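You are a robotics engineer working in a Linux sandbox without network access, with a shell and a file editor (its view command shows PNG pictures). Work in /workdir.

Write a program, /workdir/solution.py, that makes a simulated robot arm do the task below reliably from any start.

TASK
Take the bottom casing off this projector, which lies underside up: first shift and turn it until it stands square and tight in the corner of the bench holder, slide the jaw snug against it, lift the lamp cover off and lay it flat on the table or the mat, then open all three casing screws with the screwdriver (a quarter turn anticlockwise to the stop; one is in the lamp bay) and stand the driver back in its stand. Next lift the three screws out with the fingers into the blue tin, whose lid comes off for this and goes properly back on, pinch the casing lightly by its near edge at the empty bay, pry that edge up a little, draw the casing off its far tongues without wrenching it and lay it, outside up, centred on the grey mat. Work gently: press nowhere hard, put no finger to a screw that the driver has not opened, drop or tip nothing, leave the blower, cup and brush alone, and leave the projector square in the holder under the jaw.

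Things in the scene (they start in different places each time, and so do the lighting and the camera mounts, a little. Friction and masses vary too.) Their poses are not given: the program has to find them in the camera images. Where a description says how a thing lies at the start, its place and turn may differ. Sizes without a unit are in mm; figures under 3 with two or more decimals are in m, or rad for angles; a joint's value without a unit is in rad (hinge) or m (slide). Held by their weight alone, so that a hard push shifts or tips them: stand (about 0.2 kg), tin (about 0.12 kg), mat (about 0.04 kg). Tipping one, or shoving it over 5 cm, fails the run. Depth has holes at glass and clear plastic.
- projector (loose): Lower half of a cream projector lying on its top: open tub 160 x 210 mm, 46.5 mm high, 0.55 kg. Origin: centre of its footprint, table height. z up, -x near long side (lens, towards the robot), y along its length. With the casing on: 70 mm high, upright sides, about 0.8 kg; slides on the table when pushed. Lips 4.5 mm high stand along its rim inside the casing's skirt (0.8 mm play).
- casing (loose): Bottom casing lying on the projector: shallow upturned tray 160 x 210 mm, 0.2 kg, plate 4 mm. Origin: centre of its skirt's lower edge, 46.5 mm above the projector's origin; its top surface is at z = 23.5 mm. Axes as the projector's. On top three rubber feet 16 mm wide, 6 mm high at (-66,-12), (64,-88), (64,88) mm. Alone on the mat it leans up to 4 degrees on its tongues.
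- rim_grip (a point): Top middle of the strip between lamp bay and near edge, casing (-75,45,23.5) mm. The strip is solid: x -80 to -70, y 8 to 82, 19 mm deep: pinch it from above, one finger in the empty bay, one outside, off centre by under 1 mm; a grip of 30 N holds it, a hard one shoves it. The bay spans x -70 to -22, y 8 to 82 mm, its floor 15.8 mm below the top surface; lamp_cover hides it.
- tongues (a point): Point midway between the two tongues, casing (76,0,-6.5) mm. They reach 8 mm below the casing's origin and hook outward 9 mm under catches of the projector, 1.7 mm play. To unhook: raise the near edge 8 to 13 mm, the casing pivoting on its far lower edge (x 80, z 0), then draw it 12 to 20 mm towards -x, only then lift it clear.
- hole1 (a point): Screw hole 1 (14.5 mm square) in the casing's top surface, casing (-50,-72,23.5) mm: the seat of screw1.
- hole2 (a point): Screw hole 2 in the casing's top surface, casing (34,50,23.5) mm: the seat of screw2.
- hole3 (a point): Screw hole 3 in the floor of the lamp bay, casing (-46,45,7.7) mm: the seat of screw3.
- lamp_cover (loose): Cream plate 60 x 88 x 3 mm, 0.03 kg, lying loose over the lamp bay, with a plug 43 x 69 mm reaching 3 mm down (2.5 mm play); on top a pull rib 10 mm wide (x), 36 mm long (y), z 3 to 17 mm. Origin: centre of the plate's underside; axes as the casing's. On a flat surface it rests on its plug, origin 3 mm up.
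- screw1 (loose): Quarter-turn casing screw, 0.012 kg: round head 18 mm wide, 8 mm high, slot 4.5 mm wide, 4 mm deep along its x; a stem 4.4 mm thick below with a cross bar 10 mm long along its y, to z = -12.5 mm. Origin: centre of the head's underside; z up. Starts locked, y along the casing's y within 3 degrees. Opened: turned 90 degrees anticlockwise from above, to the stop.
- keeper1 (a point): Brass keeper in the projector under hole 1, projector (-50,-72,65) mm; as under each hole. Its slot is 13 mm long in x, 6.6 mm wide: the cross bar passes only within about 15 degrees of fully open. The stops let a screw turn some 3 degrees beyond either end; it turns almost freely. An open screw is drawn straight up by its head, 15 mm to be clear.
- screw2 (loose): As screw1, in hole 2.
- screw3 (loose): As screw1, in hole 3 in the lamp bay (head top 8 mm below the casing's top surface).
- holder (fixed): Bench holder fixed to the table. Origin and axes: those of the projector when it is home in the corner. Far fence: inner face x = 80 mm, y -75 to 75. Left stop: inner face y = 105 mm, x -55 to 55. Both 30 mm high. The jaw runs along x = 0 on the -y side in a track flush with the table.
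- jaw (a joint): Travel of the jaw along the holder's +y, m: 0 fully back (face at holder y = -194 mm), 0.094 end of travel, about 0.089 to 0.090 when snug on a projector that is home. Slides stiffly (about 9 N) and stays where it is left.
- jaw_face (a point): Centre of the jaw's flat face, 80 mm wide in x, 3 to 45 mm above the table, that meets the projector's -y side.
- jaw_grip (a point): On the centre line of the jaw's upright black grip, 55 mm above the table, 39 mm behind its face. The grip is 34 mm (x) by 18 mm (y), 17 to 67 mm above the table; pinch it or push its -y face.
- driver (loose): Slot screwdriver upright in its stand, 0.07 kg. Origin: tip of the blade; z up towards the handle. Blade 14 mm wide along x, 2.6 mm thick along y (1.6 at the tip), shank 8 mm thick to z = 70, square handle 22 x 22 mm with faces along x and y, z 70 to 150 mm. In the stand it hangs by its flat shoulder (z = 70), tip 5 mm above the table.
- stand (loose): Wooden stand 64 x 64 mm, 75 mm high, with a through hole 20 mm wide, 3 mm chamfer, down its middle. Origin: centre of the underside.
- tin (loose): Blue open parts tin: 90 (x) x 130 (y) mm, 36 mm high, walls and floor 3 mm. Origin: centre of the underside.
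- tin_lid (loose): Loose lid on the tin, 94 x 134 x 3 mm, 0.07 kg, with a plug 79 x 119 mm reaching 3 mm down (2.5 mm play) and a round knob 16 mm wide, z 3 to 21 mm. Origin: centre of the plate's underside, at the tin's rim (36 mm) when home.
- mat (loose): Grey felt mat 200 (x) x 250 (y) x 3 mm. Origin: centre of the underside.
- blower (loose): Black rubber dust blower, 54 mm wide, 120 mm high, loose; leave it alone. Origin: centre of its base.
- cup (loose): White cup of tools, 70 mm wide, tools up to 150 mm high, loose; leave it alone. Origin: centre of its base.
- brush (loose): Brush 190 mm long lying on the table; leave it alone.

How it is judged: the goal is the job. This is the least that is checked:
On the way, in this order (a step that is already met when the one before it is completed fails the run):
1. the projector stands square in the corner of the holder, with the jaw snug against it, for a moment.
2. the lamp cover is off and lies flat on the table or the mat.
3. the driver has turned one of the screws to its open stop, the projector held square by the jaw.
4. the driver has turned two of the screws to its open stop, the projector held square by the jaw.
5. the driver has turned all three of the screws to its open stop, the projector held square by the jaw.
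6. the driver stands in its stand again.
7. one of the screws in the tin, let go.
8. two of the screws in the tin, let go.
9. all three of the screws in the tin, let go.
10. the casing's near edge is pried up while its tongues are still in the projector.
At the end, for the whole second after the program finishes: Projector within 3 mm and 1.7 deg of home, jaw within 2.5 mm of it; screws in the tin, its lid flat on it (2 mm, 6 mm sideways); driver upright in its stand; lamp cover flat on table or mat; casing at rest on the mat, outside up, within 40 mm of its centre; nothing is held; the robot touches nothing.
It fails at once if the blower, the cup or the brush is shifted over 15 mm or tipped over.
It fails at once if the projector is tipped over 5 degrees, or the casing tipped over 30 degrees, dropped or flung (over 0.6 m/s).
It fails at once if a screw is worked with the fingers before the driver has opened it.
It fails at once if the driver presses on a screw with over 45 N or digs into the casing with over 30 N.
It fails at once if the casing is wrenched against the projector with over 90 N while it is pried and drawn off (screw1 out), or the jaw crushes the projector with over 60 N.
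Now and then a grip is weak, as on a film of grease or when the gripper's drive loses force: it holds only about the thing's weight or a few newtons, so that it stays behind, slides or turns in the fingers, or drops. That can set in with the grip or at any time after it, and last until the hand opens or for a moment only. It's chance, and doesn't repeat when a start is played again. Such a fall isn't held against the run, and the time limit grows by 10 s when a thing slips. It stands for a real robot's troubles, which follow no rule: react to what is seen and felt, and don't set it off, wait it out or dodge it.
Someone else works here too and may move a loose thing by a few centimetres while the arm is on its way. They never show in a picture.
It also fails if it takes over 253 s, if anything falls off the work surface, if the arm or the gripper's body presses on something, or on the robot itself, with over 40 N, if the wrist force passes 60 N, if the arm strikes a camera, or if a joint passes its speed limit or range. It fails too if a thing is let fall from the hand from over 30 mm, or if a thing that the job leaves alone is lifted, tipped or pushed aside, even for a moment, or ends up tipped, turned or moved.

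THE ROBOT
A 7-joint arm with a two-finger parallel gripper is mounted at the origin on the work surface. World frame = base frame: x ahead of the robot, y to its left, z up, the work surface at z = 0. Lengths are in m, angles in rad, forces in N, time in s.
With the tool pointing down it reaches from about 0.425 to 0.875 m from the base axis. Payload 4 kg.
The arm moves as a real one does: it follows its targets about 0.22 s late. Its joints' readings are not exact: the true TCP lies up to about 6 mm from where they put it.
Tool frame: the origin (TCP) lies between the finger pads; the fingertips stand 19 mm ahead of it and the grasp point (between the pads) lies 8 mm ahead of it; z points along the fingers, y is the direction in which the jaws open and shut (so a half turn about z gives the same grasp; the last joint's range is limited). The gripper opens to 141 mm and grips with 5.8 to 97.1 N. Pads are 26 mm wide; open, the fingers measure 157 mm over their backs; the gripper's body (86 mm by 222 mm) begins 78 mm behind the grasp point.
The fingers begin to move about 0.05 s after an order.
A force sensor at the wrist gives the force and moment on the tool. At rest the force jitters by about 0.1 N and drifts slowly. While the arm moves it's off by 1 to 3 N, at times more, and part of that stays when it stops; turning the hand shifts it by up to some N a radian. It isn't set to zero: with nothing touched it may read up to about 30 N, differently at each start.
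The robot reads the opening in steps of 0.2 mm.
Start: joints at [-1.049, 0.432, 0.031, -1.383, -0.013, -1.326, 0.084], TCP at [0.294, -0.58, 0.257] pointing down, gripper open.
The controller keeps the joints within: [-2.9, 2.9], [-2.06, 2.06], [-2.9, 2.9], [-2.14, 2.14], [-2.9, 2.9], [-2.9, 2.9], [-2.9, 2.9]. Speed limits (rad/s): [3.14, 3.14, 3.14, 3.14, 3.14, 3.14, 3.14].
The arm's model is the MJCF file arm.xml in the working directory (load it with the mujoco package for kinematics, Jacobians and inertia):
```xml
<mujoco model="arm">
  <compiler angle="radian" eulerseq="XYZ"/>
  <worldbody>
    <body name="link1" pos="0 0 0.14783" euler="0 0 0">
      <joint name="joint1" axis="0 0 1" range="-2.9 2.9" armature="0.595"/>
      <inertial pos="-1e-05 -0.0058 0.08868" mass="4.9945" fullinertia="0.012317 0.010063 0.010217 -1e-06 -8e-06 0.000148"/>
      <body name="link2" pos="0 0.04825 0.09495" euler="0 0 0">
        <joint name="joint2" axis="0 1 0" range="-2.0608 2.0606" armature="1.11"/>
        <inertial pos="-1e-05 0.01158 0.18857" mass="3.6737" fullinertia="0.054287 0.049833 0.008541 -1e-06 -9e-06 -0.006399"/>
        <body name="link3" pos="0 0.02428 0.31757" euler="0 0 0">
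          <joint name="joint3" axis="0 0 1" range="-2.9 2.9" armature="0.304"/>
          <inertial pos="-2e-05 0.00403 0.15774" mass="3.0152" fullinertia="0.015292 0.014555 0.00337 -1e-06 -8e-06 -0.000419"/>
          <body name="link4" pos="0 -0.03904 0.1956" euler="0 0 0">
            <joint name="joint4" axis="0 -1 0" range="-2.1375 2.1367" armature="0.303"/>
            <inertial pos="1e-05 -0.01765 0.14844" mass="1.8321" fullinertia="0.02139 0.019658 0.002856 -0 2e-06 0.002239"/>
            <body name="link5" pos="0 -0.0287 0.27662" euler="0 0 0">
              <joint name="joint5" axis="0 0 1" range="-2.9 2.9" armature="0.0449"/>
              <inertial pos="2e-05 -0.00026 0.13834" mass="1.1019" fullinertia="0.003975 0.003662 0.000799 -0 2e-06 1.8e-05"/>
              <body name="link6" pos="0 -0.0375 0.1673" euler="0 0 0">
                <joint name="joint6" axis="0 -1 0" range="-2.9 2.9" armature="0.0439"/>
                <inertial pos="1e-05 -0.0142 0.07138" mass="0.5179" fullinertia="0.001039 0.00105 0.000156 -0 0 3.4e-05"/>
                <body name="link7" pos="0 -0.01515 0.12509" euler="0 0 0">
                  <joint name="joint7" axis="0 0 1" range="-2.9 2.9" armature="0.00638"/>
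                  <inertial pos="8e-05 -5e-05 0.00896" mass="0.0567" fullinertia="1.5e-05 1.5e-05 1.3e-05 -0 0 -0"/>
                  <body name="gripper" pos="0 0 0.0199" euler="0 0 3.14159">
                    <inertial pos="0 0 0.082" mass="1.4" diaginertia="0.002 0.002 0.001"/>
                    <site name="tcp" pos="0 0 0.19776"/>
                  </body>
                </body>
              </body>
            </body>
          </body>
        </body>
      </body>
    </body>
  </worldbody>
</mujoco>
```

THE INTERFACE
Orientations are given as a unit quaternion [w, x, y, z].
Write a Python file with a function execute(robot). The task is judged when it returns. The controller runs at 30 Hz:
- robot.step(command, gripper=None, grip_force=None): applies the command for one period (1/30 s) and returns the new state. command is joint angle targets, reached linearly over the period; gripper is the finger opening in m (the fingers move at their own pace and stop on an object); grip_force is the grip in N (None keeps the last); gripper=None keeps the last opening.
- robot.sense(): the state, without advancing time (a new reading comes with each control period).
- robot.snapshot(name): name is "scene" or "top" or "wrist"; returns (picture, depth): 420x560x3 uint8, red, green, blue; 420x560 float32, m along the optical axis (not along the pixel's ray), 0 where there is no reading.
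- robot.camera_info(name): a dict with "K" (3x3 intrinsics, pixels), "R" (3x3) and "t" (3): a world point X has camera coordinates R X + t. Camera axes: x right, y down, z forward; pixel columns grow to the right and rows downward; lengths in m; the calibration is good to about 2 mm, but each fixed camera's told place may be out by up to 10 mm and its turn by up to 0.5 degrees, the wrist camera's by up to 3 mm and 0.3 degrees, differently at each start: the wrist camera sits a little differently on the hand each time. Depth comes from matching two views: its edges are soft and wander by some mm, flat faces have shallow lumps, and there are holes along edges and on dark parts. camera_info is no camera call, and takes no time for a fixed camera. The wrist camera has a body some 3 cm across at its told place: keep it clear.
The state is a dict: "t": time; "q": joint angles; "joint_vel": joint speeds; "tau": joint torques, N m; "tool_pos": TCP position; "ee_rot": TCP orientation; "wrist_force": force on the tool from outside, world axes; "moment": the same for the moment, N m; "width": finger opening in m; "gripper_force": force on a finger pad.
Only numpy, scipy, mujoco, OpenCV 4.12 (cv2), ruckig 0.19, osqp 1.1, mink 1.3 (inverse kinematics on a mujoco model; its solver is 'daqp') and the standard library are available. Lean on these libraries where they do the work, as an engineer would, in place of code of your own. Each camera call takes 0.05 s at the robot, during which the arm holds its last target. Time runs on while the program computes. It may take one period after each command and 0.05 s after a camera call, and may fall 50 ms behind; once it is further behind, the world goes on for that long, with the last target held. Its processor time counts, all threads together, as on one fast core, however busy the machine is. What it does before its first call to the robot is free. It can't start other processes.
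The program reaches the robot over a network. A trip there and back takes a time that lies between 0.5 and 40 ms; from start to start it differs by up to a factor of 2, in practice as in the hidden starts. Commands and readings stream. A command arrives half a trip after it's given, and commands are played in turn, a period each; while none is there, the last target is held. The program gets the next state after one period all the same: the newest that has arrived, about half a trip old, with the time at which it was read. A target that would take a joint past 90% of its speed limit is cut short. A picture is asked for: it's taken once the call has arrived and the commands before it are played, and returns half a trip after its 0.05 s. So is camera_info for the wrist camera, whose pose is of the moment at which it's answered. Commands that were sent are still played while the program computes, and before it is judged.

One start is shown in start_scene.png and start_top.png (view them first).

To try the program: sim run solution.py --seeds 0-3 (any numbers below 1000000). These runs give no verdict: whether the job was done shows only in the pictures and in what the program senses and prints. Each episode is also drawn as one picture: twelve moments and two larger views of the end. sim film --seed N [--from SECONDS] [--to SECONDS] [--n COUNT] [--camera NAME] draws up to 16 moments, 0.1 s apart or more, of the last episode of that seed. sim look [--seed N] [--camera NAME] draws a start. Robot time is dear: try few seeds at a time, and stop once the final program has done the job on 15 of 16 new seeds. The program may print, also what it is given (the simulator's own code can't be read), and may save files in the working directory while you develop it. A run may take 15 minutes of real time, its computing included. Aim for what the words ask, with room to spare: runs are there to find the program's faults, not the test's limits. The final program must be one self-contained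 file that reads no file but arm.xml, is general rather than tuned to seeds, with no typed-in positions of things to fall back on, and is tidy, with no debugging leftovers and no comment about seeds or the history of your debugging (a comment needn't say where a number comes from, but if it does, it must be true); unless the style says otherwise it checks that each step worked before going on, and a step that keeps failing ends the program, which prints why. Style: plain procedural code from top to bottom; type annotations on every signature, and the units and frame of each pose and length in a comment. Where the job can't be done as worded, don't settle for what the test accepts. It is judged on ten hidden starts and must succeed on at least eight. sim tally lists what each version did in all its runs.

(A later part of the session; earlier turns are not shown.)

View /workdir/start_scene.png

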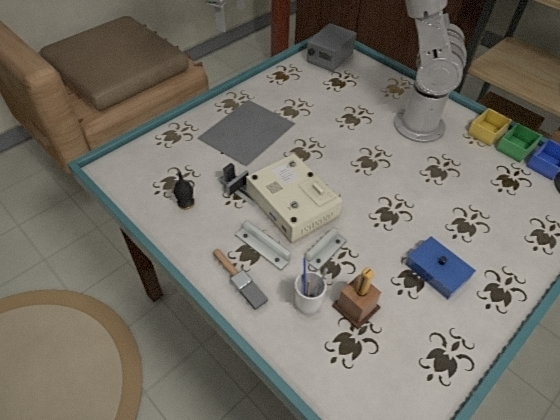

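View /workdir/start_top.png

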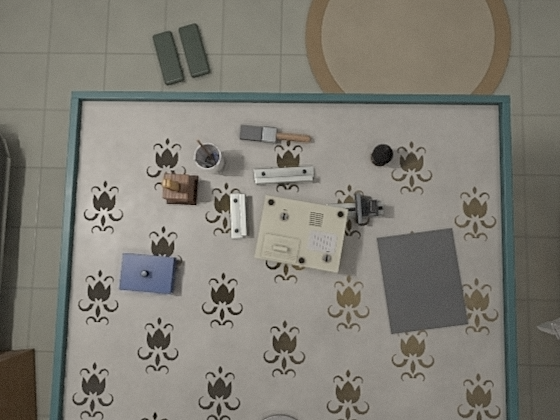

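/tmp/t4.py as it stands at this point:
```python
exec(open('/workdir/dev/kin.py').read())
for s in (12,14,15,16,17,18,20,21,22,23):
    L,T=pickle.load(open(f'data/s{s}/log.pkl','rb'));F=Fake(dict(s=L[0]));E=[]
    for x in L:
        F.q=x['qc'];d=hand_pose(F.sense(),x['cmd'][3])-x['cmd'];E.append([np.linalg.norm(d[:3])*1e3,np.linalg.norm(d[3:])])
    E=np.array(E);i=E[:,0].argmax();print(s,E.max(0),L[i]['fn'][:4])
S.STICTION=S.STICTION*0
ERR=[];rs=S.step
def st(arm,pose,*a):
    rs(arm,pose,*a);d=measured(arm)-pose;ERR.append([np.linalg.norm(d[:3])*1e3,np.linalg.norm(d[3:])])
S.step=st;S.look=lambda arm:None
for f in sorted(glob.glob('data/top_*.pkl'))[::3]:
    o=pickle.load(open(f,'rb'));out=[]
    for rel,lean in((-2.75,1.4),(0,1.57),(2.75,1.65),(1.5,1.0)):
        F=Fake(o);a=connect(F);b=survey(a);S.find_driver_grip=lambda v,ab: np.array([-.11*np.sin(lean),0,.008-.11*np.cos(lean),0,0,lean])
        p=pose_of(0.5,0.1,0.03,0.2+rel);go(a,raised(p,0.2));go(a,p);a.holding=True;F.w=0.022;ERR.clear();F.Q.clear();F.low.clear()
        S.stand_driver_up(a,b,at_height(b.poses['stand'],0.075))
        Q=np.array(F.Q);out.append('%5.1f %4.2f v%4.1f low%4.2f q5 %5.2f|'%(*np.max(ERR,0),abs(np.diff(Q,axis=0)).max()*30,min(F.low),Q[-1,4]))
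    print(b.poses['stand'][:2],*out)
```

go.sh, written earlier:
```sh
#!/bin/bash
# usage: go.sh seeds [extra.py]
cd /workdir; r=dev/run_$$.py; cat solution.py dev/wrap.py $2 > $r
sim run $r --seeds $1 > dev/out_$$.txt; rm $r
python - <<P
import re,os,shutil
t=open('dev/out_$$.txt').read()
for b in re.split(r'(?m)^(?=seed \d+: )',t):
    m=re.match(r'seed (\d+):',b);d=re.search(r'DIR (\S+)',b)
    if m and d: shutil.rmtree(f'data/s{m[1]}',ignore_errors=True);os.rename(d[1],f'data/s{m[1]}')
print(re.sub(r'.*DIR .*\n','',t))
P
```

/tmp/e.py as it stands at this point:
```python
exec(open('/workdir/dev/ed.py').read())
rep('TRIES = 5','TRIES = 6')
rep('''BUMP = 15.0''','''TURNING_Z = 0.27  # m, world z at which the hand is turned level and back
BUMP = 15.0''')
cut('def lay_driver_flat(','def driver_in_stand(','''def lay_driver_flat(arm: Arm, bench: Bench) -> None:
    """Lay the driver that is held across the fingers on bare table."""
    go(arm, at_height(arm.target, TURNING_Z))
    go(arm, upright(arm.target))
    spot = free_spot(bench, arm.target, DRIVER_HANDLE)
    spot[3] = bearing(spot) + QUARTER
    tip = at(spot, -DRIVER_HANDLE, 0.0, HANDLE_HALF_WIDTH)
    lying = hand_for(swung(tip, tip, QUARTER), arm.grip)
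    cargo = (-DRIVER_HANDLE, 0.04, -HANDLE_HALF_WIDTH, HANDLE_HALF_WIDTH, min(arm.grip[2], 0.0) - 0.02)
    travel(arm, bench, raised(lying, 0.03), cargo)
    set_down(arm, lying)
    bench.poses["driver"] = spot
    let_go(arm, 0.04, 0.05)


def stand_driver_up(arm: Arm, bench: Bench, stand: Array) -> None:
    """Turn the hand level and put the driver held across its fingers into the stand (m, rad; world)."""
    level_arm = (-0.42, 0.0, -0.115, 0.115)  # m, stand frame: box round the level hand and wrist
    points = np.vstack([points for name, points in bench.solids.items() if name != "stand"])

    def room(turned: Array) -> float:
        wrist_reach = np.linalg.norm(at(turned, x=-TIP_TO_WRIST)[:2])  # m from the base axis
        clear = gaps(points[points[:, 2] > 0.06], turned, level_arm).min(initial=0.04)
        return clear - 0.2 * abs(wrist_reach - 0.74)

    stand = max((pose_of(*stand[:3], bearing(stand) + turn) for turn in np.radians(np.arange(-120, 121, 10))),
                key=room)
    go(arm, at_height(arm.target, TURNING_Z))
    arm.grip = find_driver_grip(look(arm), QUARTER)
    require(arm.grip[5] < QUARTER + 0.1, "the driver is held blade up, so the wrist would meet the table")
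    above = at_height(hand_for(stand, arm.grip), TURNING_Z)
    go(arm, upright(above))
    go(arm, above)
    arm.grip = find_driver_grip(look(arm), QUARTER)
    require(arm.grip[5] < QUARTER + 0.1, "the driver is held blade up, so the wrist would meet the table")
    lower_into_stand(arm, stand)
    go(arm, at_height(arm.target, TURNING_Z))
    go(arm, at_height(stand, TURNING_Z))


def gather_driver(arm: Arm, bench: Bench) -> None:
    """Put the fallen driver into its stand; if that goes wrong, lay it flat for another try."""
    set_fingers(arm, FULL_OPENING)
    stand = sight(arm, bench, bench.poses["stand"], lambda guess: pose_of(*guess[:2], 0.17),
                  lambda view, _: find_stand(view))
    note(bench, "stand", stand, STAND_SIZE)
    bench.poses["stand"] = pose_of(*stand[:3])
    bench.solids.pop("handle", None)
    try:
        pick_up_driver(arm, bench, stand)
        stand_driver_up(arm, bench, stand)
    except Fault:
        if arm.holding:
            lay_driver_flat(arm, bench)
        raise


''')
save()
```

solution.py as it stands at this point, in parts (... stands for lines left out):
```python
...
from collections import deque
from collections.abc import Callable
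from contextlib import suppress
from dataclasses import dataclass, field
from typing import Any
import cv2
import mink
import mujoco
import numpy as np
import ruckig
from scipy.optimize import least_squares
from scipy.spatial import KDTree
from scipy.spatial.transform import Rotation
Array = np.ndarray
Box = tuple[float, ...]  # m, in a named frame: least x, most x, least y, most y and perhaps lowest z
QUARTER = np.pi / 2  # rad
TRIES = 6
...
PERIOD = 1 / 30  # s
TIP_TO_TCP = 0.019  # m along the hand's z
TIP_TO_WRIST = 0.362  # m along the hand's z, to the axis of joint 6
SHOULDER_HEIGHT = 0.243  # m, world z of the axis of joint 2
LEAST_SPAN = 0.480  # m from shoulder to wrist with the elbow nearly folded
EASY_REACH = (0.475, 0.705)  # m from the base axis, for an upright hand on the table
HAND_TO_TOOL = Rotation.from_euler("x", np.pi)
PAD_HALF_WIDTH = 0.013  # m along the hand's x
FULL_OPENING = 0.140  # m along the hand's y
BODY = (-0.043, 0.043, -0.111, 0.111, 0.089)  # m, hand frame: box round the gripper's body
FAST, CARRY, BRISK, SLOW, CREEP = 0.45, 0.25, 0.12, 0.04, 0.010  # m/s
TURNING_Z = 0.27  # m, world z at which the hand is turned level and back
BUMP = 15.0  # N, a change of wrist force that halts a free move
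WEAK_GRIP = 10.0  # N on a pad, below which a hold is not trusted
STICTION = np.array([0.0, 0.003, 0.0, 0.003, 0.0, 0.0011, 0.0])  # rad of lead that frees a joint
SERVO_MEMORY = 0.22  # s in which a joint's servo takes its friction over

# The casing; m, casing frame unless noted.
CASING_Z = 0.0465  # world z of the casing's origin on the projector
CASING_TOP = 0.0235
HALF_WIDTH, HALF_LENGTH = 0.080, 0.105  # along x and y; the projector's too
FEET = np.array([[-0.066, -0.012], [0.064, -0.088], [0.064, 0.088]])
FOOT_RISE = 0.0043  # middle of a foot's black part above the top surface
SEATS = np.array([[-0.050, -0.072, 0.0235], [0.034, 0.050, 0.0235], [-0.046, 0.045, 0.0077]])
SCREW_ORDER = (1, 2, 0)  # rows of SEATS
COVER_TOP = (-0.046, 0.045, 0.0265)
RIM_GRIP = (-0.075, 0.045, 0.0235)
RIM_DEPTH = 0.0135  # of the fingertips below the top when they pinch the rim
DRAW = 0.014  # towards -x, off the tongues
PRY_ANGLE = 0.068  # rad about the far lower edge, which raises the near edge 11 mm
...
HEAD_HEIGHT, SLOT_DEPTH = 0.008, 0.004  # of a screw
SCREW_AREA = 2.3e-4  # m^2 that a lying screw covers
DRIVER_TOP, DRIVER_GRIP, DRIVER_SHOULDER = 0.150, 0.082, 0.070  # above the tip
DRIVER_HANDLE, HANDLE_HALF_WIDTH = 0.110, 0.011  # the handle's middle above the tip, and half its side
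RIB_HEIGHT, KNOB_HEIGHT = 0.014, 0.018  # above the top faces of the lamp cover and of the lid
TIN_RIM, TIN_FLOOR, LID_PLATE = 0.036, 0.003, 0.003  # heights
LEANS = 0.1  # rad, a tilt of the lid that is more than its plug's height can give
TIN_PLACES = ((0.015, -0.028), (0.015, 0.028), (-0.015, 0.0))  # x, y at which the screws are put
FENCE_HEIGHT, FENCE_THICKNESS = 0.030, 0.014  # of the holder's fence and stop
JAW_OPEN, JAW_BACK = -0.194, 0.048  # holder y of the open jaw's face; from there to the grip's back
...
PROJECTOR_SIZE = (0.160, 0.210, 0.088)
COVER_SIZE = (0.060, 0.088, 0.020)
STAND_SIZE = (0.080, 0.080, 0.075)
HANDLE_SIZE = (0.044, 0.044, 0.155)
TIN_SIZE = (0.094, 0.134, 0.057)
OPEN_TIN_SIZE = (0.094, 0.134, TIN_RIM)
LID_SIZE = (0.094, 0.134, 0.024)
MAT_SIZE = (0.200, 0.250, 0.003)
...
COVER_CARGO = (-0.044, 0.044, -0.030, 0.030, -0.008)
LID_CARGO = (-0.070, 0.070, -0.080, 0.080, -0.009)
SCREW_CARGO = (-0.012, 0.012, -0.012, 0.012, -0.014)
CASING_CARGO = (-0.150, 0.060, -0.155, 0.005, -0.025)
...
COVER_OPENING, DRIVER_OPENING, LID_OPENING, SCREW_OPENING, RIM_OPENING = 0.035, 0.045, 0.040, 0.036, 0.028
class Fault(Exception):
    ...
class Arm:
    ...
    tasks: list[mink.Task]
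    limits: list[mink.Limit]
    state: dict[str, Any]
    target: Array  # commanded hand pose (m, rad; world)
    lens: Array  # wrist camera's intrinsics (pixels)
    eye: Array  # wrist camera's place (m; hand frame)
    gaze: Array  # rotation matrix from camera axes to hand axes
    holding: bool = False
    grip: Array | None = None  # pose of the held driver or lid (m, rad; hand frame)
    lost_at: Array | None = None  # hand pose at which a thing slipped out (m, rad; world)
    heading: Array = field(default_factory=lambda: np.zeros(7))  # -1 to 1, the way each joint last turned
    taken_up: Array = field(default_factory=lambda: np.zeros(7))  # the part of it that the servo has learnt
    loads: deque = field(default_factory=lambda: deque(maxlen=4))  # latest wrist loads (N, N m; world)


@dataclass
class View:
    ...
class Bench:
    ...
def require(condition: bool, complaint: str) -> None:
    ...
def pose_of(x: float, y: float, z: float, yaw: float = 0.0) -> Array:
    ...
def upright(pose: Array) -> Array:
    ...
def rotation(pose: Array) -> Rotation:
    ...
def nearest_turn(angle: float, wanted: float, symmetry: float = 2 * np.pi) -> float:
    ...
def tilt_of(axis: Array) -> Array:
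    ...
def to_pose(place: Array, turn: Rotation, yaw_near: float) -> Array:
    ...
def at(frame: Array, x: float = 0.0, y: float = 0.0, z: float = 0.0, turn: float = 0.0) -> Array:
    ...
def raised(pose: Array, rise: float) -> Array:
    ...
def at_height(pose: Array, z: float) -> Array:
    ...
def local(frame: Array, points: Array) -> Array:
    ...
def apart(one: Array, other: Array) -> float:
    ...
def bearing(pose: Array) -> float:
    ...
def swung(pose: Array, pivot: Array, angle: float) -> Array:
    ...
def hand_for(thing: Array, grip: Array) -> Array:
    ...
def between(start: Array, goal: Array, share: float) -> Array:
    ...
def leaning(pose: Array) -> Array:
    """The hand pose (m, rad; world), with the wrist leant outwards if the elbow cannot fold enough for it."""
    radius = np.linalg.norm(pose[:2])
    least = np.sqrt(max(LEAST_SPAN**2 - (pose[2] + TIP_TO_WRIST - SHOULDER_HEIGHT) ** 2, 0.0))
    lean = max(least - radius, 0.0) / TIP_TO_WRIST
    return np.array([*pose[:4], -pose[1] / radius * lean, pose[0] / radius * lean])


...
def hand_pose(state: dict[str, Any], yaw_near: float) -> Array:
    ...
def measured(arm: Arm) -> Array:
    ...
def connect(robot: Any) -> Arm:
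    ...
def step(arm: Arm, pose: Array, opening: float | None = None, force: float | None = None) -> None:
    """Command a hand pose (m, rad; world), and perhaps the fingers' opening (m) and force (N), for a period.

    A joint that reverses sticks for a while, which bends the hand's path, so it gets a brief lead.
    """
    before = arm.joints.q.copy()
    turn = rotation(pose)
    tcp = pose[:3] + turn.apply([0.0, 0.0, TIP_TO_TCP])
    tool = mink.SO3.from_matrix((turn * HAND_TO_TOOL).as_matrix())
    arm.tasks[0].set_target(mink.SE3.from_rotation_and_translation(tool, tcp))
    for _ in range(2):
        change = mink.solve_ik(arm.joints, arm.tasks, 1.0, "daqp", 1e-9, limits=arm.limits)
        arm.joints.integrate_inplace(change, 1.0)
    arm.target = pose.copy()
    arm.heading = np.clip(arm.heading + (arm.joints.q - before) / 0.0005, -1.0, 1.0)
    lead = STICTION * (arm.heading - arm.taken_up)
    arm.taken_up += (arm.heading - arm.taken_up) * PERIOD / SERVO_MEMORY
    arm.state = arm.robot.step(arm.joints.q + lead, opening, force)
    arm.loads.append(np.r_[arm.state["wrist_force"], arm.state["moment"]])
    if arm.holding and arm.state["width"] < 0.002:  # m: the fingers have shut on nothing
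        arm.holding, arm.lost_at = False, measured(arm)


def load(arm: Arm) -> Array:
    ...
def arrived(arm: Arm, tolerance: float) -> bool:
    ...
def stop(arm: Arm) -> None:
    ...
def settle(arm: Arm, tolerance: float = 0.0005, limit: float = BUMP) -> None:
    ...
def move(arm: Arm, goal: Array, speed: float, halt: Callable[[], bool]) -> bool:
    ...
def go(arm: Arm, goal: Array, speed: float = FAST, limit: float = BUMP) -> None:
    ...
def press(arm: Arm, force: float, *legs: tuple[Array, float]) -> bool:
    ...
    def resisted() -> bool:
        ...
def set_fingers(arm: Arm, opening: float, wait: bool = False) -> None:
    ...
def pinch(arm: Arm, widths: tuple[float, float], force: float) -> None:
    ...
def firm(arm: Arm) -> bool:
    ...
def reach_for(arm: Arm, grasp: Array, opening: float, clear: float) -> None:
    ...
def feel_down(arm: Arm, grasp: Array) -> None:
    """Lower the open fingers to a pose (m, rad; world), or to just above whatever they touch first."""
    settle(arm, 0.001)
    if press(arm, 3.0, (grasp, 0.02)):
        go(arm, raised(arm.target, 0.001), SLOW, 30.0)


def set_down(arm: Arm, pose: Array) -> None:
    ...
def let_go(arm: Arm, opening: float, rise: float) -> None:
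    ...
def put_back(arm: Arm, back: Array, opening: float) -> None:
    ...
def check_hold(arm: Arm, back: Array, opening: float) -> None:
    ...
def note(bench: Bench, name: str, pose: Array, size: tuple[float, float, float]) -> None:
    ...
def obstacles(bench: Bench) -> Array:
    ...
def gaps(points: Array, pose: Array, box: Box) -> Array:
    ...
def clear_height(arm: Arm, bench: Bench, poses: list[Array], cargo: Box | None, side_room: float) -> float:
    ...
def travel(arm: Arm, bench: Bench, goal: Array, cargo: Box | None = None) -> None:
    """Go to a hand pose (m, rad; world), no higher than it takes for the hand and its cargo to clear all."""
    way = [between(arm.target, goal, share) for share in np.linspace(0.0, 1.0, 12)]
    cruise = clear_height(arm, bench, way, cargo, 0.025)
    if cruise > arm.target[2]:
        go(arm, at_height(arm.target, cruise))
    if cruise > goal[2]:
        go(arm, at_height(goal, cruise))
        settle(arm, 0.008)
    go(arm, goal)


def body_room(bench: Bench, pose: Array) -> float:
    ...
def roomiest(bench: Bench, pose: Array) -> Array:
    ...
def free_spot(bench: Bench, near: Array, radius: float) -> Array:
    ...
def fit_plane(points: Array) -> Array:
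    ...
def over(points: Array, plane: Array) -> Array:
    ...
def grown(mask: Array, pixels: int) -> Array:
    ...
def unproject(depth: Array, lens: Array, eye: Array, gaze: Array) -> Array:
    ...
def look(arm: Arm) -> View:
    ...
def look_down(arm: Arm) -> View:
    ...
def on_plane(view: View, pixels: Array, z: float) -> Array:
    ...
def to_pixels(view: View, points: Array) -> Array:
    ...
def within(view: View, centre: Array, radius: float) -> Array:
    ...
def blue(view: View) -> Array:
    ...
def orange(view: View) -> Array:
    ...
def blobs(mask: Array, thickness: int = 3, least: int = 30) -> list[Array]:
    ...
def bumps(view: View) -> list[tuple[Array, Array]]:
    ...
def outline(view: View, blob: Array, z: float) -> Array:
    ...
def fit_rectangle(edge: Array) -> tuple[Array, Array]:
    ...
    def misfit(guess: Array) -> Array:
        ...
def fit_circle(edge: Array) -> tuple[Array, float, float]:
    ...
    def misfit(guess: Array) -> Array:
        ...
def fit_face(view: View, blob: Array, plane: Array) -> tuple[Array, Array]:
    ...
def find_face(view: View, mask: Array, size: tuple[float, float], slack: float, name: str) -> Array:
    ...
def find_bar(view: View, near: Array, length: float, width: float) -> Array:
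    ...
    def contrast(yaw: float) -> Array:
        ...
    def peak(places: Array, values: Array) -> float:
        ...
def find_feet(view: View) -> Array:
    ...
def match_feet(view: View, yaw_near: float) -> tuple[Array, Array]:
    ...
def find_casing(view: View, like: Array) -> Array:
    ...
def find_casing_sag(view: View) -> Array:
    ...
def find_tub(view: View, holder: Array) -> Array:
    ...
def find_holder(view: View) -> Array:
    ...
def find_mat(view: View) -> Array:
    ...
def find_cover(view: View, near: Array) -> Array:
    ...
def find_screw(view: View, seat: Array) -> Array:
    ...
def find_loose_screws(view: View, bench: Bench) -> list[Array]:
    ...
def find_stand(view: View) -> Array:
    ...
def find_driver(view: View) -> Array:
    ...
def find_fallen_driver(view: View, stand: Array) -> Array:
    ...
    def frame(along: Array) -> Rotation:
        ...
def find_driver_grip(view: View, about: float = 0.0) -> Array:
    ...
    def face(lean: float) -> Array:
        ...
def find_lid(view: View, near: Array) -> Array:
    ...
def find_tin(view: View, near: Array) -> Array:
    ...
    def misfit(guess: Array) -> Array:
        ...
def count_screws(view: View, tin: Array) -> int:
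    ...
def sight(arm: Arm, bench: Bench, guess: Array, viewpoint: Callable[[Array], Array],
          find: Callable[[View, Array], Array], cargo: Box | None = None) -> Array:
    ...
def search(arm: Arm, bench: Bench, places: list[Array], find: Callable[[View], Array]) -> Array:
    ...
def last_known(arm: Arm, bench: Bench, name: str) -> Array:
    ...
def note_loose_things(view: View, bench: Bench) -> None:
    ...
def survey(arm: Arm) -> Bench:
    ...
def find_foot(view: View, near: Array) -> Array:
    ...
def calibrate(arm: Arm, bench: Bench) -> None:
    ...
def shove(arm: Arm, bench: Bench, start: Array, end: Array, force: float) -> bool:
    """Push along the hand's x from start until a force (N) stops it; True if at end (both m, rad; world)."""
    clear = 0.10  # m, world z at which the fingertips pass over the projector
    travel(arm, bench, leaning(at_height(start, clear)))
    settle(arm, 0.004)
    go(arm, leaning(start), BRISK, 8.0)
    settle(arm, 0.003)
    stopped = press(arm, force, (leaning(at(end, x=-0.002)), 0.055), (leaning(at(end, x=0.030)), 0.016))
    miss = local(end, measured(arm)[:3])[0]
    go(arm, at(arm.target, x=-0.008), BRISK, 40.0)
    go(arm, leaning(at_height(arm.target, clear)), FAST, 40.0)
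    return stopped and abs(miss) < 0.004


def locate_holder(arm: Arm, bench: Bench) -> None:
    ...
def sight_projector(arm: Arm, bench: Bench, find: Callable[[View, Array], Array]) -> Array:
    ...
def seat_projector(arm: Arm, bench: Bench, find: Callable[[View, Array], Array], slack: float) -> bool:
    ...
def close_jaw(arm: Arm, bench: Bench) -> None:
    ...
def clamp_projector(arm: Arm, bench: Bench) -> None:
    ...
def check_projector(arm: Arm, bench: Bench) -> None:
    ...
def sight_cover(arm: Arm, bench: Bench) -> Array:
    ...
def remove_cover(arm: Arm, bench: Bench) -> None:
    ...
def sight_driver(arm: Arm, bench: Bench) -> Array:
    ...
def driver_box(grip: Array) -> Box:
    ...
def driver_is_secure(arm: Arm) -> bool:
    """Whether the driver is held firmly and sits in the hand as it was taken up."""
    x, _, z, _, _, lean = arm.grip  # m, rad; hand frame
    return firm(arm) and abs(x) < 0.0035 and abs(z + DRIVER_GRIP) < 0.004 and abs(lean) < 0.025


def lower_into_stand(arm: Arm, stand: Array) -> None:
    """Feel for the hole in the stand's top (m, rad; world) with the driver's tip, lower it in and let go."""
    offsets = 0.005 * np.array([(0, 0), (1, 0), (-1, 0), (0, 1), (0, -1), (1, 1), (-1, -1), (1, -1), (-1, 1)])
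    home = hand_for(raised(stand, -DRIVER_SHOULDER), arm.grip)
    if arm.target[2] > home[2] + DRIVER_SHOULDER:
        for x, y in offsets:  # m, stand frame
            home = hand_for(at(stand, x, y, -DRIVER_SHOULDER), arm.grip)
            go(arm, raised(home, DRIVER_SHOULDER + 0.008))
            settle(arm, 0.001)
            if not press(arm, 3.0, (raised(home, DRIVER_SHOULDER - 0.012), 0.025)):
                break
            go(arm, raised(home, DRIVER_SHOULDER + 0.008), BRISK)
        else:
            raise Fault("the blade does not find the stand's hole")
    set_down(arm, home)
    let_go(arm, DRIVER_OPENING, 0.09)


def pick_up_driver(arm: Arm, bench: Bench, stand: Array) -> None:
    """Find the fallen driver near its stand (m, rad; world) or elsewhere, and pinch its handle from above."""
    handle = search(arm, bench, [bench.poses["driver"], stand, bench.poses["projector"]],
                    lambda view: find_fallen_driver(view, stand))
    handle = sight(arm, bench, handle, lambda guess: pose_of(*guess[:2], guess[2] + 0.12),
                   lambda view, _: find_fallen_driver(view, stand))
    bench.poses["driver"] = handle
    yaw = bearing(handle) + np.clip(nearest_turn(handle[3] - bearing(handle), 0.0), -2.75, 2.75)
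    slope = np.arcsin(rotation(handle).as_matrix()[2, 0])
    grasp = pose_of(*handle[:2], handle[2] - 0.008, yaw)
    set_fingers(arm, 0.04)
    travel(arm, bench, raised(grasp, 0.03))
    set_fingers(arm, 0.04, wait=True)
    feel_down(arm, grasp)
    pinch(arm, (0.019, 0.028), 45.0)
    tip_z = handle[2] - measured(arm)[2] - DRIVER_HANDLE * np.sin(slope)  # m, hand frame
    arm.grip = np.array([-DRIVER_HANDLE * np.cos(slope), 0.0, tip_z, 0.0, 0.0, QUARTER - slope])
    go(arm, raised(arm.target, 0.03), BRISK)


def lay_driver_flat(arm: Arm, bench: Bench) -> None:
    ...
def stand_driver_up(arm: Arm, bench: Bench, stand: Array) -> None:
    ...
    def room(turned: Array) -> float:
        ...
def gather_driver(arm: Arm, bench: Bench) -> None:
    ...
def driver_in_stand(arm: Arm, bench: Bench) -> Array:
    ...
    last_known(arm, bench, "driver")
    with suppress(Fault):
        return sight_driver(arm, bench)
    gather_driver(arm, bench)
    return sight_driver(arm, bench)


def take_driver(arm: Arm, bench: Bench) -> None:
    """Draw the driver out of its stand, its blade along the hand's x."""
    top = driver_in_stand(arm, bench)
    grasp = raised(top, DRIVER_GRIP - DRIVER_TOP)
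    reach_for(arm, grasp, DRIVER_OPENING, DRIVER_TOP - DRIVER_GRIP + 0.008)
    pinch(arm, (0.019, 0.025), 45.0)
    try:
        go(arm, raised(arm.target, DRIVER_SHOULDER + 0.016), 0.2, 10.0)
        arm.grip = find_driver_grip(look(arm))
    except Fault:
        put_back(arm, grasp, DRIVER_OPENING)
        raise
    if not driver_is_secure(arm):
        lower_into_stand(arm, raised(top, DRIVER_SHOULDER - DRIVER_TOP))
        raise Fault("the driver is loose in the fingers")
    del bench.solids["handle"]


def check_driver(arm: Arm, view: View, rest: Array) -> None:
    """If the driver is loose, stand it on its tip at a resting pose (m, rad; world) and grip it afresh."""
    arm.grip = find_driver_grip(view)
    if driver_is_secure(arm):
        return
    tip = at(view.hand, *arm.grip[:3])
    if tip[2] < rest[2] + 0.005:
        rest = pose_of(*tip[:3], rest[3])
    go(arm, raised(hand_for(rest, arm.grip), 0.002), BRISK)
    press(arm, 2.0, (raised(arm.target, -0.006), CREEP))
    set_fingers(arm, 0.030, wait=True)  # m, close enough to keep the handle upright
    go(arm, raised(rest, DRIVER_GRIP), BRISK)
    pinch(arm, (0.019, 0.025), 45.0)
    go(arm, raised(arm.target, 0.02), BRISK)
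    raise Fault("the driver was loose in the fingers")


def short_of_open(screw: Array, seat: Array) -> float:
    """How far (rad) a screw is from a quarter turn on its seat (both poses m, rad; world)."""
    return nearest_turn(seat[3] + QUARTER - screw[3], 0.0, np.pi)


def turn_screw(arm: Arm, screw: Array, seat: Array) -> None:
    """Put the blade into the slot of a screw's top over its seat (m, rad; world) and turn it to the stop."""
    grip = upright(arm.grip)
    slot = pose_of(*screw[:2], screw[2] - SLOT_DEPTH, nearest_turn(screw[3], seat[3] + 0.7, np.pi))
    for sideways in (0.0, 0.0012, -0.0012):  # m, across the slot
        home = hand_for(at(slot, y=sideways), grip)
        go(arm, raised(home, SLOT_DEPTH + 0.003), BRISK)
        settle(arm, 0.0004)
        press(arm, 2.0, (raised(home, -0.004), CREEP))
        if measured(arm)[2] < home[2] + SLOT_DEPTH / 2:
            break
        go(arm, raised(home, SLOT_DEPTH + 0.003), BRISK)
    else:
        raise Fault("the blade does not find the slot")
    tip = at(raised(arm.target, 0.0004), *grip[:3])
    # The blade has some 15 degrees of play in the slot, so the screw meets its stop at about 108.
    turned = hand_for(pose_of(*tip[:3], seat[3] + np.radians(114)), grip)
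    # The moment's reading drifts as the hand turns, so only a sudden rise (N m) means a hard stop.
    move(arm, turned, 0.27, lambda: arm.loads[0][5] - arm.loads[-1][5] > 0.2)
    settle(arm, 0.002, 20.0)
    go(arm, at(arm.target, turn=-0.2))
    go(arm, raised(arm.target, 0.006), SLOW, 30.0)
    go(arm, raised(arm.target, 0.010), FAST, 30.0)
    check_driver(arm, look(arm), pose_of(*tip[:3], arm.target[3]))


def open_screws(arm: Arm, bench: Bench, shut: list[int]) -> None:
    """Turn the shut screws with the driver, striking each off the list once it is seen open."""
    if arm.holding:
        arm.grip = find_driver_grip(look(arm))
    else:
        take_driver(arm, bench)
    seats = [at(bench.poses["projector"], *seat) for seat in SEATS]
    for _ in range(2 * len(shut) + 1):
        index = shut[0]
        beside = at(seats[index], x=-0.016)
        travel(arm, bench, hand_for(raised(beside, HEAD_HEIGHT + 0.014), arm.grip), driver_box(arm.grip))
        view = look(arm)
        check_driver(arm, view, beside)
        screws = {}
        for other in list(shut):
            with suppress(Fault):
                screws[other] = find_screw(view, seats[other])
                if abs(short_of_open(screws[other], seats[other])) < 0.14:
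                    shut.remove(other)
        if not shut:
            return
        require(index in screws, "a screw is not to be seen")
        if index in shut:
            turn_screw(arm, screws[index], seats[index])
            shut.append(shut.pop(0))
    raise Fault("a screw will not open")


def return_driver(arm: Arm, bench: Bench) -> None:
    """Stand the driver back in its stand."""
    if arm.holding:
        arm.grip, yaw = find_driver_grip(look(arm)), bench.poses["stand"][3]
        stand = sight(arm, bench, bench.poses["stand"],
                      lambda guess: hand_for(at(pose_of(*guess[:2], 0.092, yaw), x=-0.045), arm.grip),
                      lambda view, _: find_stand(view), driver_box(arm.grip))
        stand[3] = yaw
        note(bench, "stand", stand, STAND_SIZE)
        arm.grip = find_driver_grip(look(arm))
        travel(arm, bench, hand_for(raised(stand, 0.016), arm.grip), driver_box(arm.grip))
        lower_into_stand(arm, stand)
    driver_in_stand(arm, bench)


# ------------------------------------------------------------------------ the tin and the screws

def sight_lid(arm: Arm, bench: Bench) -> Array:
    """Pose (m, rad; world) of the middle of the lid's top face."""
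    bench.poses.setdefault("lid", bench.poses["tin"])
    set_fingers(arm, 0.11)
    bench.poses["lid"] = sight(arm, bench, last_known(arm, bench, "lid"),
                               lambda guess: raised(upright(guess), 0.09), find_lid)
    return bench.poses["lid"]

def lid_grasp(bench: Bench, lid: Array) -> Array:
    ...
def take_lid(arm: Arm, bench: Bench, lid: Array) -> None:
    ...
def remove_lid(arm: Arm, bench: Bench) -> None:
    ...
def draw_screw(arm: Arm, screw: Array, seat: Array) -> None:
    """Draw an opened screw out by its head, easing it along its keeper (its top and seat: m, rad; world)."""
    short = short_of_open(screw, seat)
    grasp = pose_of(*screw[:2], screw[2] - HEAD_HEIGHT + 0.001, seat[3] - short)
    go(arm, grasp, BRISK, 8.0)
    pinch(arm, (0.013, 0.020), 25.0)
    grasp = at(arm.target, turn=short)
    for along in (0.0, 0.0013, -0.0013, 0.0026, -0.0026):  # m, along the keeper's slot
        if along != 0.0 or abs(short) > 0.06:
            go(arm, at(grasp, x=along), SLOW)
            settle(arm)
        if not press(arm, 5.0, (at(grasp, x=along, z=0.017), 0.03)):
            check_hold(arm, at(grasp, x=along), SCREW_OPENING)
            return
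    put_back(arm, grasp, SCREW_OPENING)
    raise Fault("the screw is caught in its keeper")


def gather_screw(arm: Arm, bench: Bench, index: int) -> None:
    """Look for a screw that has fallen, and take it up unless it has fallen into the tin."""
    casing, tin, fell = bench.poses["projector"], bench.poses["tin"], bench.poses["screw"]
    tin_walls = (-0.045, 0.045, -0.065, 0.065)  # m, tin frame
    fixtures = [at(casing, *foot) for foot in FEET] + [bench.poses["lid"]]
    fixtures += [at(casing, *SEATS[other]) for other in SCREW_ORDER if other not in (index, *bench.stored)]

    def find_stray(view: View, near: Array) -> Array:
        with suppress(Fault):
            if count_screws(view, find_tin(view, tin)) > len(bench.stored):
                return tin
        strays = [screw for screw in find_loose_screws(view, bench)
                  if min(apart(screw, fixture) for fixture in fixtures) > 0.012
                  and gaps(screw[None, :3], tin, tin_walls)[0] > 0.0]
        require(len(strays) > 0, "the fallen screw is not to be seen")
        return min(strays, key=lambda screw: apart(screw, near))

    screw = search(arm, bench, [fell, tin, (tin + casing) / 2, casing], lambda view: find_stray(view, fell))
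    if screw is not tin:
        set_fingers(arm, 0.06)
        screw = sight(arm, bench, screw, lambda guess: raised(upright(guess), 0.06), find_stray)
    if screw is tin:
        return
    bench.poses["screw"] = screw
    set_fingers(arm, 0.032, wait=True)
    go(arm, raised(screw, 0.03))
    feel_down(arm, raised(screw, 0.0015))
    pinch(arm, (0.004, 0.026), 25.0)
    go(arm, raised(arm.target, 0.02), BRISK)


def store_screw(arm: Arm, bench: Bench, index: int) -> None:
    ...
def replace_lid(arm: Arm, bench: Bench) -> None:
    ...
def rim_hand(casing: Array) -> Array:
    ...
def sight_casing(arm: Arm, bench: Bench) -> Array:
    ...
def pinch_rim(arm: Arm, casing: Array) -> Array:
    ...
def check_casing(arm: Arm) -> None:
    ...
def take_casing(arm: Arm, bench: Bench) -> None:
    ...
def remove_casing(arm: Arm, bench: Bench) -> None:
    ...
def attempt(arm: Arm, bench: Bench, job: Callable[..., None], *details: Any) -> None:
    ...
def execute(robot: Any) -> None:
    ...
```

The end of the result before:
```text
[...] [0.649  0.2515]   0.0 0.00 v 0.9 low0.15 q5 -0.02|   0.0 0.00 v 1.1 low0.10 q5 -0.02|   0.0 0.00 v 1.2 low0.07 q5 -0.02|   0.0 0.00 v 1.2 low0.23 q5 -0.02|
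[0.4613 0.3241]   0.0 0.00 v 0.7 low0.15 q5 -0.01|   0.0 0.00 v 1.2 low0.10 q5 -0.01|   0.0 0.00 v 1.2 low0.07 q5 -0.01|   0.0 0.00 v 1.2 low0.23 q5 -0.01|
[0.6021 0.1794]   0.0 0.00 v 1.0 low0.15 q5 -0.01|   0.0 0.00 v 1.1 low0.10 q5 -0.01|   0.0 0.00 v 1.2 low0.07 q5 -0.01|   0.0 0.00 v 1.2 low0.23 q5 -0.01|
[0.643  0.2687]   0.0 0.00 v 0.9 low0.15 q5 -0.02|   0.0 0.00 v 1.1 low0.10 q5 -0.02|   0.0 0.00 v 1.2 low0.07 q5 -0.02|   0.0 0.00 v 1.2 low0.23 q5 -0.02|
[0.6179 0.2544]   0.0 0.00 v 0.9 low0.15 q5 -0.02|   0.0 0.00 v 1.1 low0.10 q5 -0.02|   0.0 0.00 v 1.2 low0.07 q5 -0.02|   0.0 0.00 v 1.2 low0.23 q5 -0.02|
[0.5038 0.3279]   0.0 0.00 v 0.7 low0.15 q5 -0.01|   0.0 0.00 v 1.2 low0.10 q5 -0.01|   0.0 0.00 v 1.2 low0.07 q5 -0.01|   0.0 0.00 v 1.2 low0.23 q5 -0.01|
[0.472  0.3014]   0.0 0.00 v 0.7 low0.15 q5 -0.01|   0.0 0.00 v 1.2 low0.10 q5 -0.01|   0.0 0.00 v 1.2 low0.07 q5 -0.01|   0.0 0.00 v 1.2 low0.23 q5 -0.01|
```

```bash
cd /workdir && sim film --seed 19 --from 173 --to 182.7 --n 16;  sim film --seed 19 --from 115.5 --to 119 --n 12 --camera wrist
```

View /workdir/pics/part_6_19.png

View /workdir/pics/part_7_19.png

```text
picture: /workdir/pics/part_6_19.png
picture: /workdir/pics/part_7_19.png
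```

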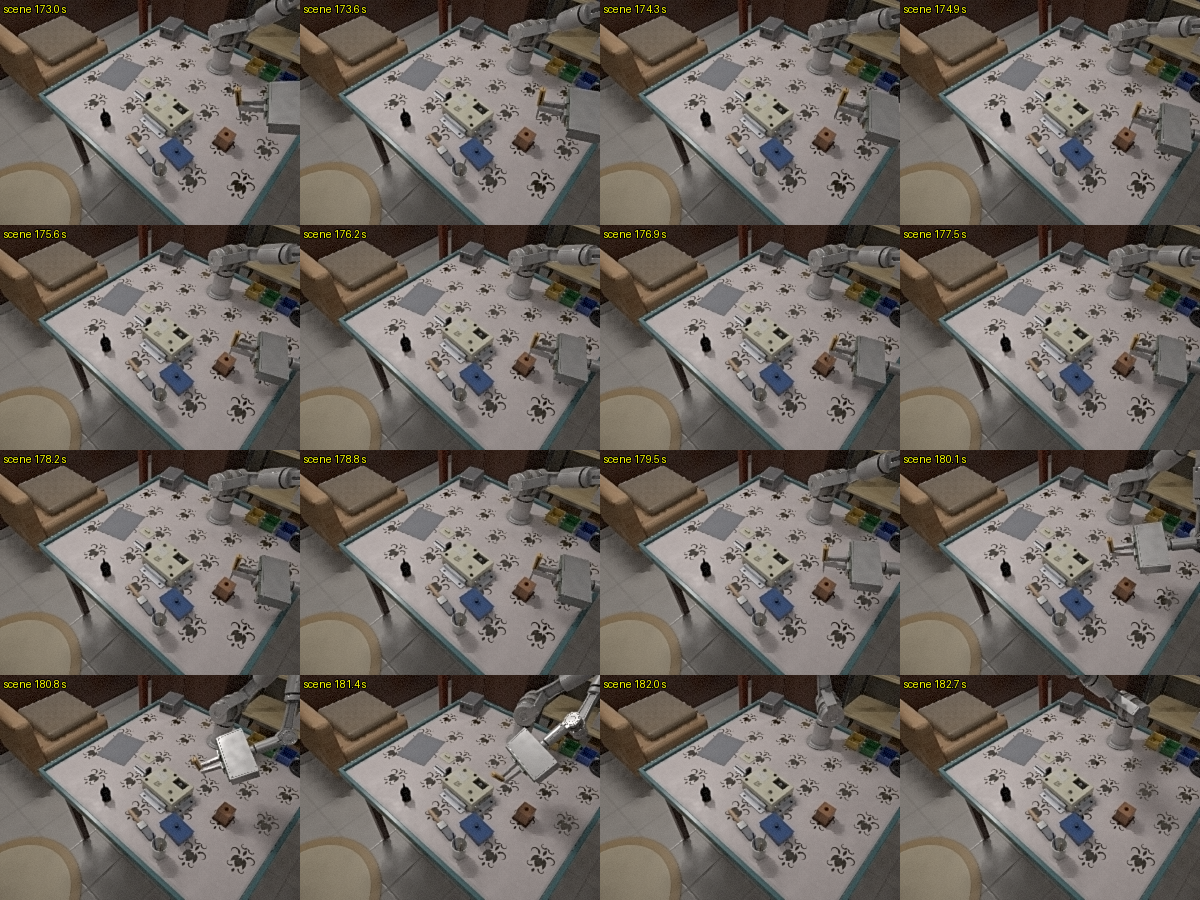

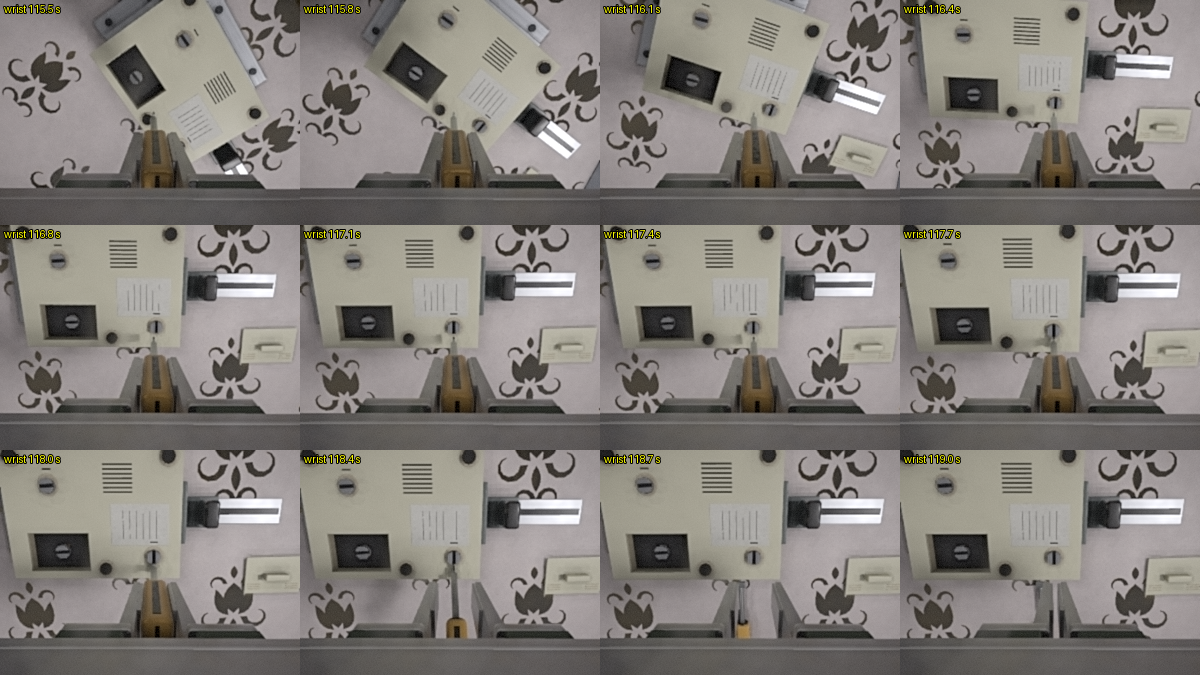

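```bash
cd /workdir && cat > /tmp/e.py <<'E'
exec(open('/workdir/dev/ed.py').read())
rep('''    arm.target = pose.copy()
    arm.heading''','''    miss = arm.tasks[0].compute_error(arm.joints)  # m, rad; tool frame
    if np.linalg.norm(miss[:3]) > 0.005 or np.linalg.norm(miss[3:]) > 0.05:
        arm.joints.update(before)
        raise Fault("the hand cannot reach there")
    arm.target = pose.copy()
    arm.heading''')
rep('''BUMP = 15.0  # N, a change of wrist force that halts a free move''','''BUMP, RELIEF = 15.0, 35.0  # N, change of wrist force that halts a free move, and a move off a contact''')
rep('SLOW, 30.0)','SLOW, RELIEF)');rep('FAST, 30.0)','FAST, RELIEF)');rep('BRISK, 40.0)','BRISK, RELIEF)');rep('FAST, 40.0)','FAST, RELIEF)')
rep('''            go(arm, raised(home, DRIVER_SHOULDER + 0.008), BRISK)''','''            go(arm, raised(home, DRIVER_SHOULDER + 0.008), BRISK, RELIEF)''')
rep('''            go(arm, raised(home, DRIVER_SHOULDER + 0.008))
''','''            go(arm, raised(home, DRIVER_SHOULDER + 0.008), FAST, RELIEF)
''')
rep('''        go(arm, raised(home, SLOT_DEPTH + 0.003), BRISK)
''','''        go(arm, raised(home, SLOT_DEPTH + 0.003), BRISK, RELIEF)
''')
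rep('''            go(arm, at(grasp, x=along), SLOW)
            settle(arm)''','''            go(arm, at(grasp, x=along), SLOW, RELIEF)
            settle(arm, limit=RELIEF)''')
rep('''    """The hand pose (m, rad; world), with the wrist leant outwards if the elbow cannot fold enough for it."""
''','''    """The hand pose (m, rad; world); if upright and too near for the elbow, with the wrist leant outwards."""
    if pose[4:].any():
        return pose
''')
rep('''    way = [between(''','''    goal = leaning(goal)
    way = [between(''')
rep("travel(arm, bench, leaning(at_height(start, clear)))","travel(arm, bench, at_height(start, clear))")
rep("go(arm, leaning(at_height(arm.target, clear)), FAST, RELIEF)","go(arm, leaning(at_height(upright(arm.target), clear)), FAST, RELIEF)")
rep('''    grasp = pose_of(*handle[:2], handle[2] - 0.008, yaw)''','''    grasp = leaning(pose_of(*handle[:2], handle[2] - 0.008, yaw))''')
rep('''    bench.poses["screw"] = screw
    set_fingers(arm, 0.032''','''    screw = bench.poses["screw"] = leaning(screw)
    set_fingers(arm, 0.032''')
rep('''abs(x) < 0.0035 and abs(z + DRIVER_GRIP) < 0.004 and abs(lean) < 0.025''','''abs(x) < 0.006 and abs(z + DRIVER_GRIP) < 0.005 and abs(lean) < 0.04''')
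rep('''    try:
        pick_up_driver(arm, bench, stand)
        stand_driver_up(arm, bench, stand)
    except Fault:
        if arm.holding:
            lay_driver_flat(arm, bench)
        raise
''','''    pick_up_driver(arm, bench, stand)
    stand_driver_up(arm, bench, stand)
''')
rep('"""Put the fallen driver into its stand; if that goes wrong, lay it flat for another try."""','"""Find the empty stand and the fallen driver, and put the one into the other."""'.replace('put the one into the other','stand the driver in it'))
rep('''    holding: bool = False
''','''    holding: bool = False
    crosswise: bool = False  # whether the driver was last taken up lying across the fingers
''')
rep('''    pinch(arm, (0.019, 0.028), 45.0)
''','''    pinch(arm, (0.019, 0.028), 45.0)
    arm.crosswise = True
''')
rep('''    pinch(arm, (0.019, 0.025), 45.0)
    try:''','''    pinch(arm, (0.019, 0.025), 45.0)
    arm.crosswise = False
    try:''')
cut('def check_driver(','def short_of_open(','''def check_driver(arm: Arm, view: View, rest: Array) -> None:
    """If the driver is loose, stand its blade on a flat place (m, rad; world) and quickly grip it afresh."""
    arm.grip = find_driver_grip(view)
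    if driver_is_secure(arm):
        return
    if abs(arm.grip[5]) < 0.05:  # rad; leaning further it would topple
        standing = hand_for(rest, upright(arm.grip))
        if arm.target[2] > standing[2] + 0.003:
            go(arm, at_height(standing, arm.target[2]), SLOW)
            press(arm, 2.0, (raised(standing, 0.002), SLOW), (raised(standing, -0.003), CREEP))
        settle(arm)
        set_fingers(arm, 0.030, wait=True)
        pinch(arm, (0.019, 0.025), 45.0)
    raise Fault("the driver was loose in the fingers")


''')
rep('''    if arm.holding:
        arm.grip = find_driver_grip(look(arm))
    else:
        take_driver(arm, bench)
''','''    if arm.holding and not arm.crosswise:
        arm.grip = find_driver_grip(look(arm))
    if arm.holding and not driver_is_secure(arm):
        return_driver(arm, bench)
    if not arm.holding:
        take_driver(arm, bench)
''')
rep("check_driver(arm, view, beside)","check_driver(arm, view, at(seats[index], -0.008, 0.018))")
i=s.index('def return_driver(');j=s.index('# ------------------------------------------------------------------------ the tin')
s=s[:i]+s[j:]
rep('''def take_driver(''','''def return_driver(arm: Arm, bench: Bench) -> None:
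    """Stand the driver back in its stand."""
    if arm.holding and arm.crosswise:
        lay_driver_flat(arm, bench)
    if arm.holding:
        arm.grip, stand = find_driver_grip(look(arm)), bench.poses["stand"]
        # A hand that must lean to hold the driver upright does so sideways, which the elbow can follow.
        yaw = stand[3] if abs(arm.grip[5]) < 0.05 else bearing(stand) - QUARTER
        stand = sight(arm, bench, stand,
                      lambda guess: upright(hand_for(at(pose_of(*guess[:2], 0.092, yaw), x=-0.045), arm.grip)),
                      lambda view, _: find_stand(view), driver_box(arm.grip))
        stand[3] = yaw
        note(bench, "stand", stand, STAND_SIZE)
        arm.grip = find_driver_grip(look(arm))
        travel(arm, bench, hand_for(raised(stand, 0.016), arm.grip), driver_box(arm.grip))
        lower_into_stand(arm, stand)
    driver_in_stand(arm, bench)


def take_driver(''')
save()
E
python /tmp/e.py; python /tmp/t4.py | tail -3
cat > dev/i7.py <<'E'
# force the "loose" verdict at the look before the third screw and after the first turn
_cd=check_driver;_sec=driver_is_secure;_n=[0];_f=[False]
def driver_is_secure(arm):
    if _f[0]: _f[0]=False;return False
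    return _sec(arm)
def check_driver(arm,view,rest):
    _n[0]+=1
    if _n[0] in (2,4,7): _f[0]=True
    try: _cd(arm,view,rest)
    finally: print('grip',arm.grip[[0,2,5]])
E
echo "_inject(('open_screws',0.25,2))" > dev/i8.py
(dev/go.sh 19 dev/i7.py > /tmp/o2 & dev/go.sh 1 dev/i8.py > /tmp/o1 & dev/go.sh 2 dev/i6.py > /tmp/o4 & dev/go.sh 9 dev/i1.py > /tmp/o3 & wait); cat /tmp/o1 /tmp/o2 /tmp/o3 /tmp/o4
```

```text
[0.6179 0.2544]   0.0 0.00 v 0.9 low0.15 q5 -0.02|   0.0 0.00 v 1.1 low0.10 q5 -0.02|   0.0 0.00 v 1.2 low0.07 q5 -0.02|   0.0 0.00 v 1.2 low0.23 q5 -0.02|
[0.5038 0.3279]   0.0 0.00 v 0.7 low0.15 q5 -0.01|   0.0 0.00 v 1.2 low0.10 q5 -0.01|   0.0 0.00 v 1.2 low0.07 q5 -0.01|   0.0 0.00 v 1.2 low0.23 q5 -0.01|
[0.472  0.3014]   0.0 0.00 v 0.7 low0.15 q5 -0.01|   0.0 0.00 v 1.2 low0.10 q5 -0.01|   0.0 0.00 v 1.2 low0.07 q5 -0.01|   0.0 0.00 v 1.2 low0.23 q5 -0.01|
seed 1: ran (199.63 s, 0.82 s of it while the program computed)
  peaks (forces smoothed over 0.04 s; joint_speed as a share of its limit): {'wrist_N': 34.65, 'joint_speed': 0.73}
  printed:
    [62.9] INJECT ('open_screws', 0.25, 2)
    [63.7] 64 s, open_screws: the hand met something on its way
    [198.1] Done: the casing lies on the mat.
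    [198.1] end
seed 1 drawn, picture: /workdir/pics/film_64_1.png
1 run

seed 19: ran (195.0 s, 0.82 s of it while the program computed)
  peaks (forces smoothed over 0.04 s; joint_speed as a share of its limit): {'wrist_N': 22.5, 'joint_speed': 0.73}
  printed:
    [56.2] grip [-0.0016 -0.0862  0.0032]
    [63.8] grip [-0.0017 -0.0862  0.005 ]
    [63.8] 64 s, open_screws: the driver was loose in the fingers
    [67.4] grip [-0.0018 -0.0853  0.0054]
    [74.5] grip [-0.0017 -0.0856  0.0046]
    [74.5] 74 s, open_screws: the driver was loose in the fingers
    [77.2] grip [-0.0012 -0.0816 -0.0066]
    [82.8] grip [-0.0008 -0.0837 -0.0064]
    [88.6] grip [-0.0012 -0.0816 -0.0054]
    [88.6] 89 s, open_screws: the driver was loose in the fingers
    [91.3] grip [-0.0013 -0.0818 -0.0071]
    [96.7] grip [-0.0009 -0.0811 -0.01  ]
    [99.6] grip [-0.0014 -0.0816 -0.0067]
    [137.3] 137 s, store_screw: the grip is weak
    [193.1] Done: the casing lies on the mat.
    [193.1] end
seed 19 drawn, picture: /workdir/pics/film_66_19.png
1 run

seed 9: ran (192.87 s, 1.04 s of it while the program computed)
  peaks (forces smoothed over 0.04 s; joint_speed as a share of its limit): {'wrist_N': 27.64, 'joint_speed': 0.73}; upsets: ['mat was moved 22 mm at 29.5 s']
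  printed:
    [55.3] INJECT ('open_screws', 0.2, 2)
    [55.9] 56 s, open_screws: the hand met something on its way
    [123.3] INJECT ('store_screw', 0.13)
    [123.9] 124 s, store_screw: it slipped out of the fingers
    [191.1] Done: the casing lies on the mat.
    [191.1] end
seed 9 drawn, picture: /workdir/pics/film_63_9.png
1 run

seed 2: ran (234.35 s, 1.13 s of it while the program computed)
  peaks (forces smoothed over 0.04 s; joint_speed as a share of its limit): {'wrist_N': 22.75, 'joint_speed': 0.73}; upsets: ['mat was moved 19 mm at 22.7 s']
  printed:
    [56.0] INJECT ('open_screws', 0.05)
    [56.9] 57 s, open_screws: it slipped out of the fingers
    [70.8] 71 s, open_screws: forced
    [232.5] Done: the casing lies on the mat.
    [232.5] end
seed 2 drawn, picture: /workdir/pics/film_65_2.png
1 run
```

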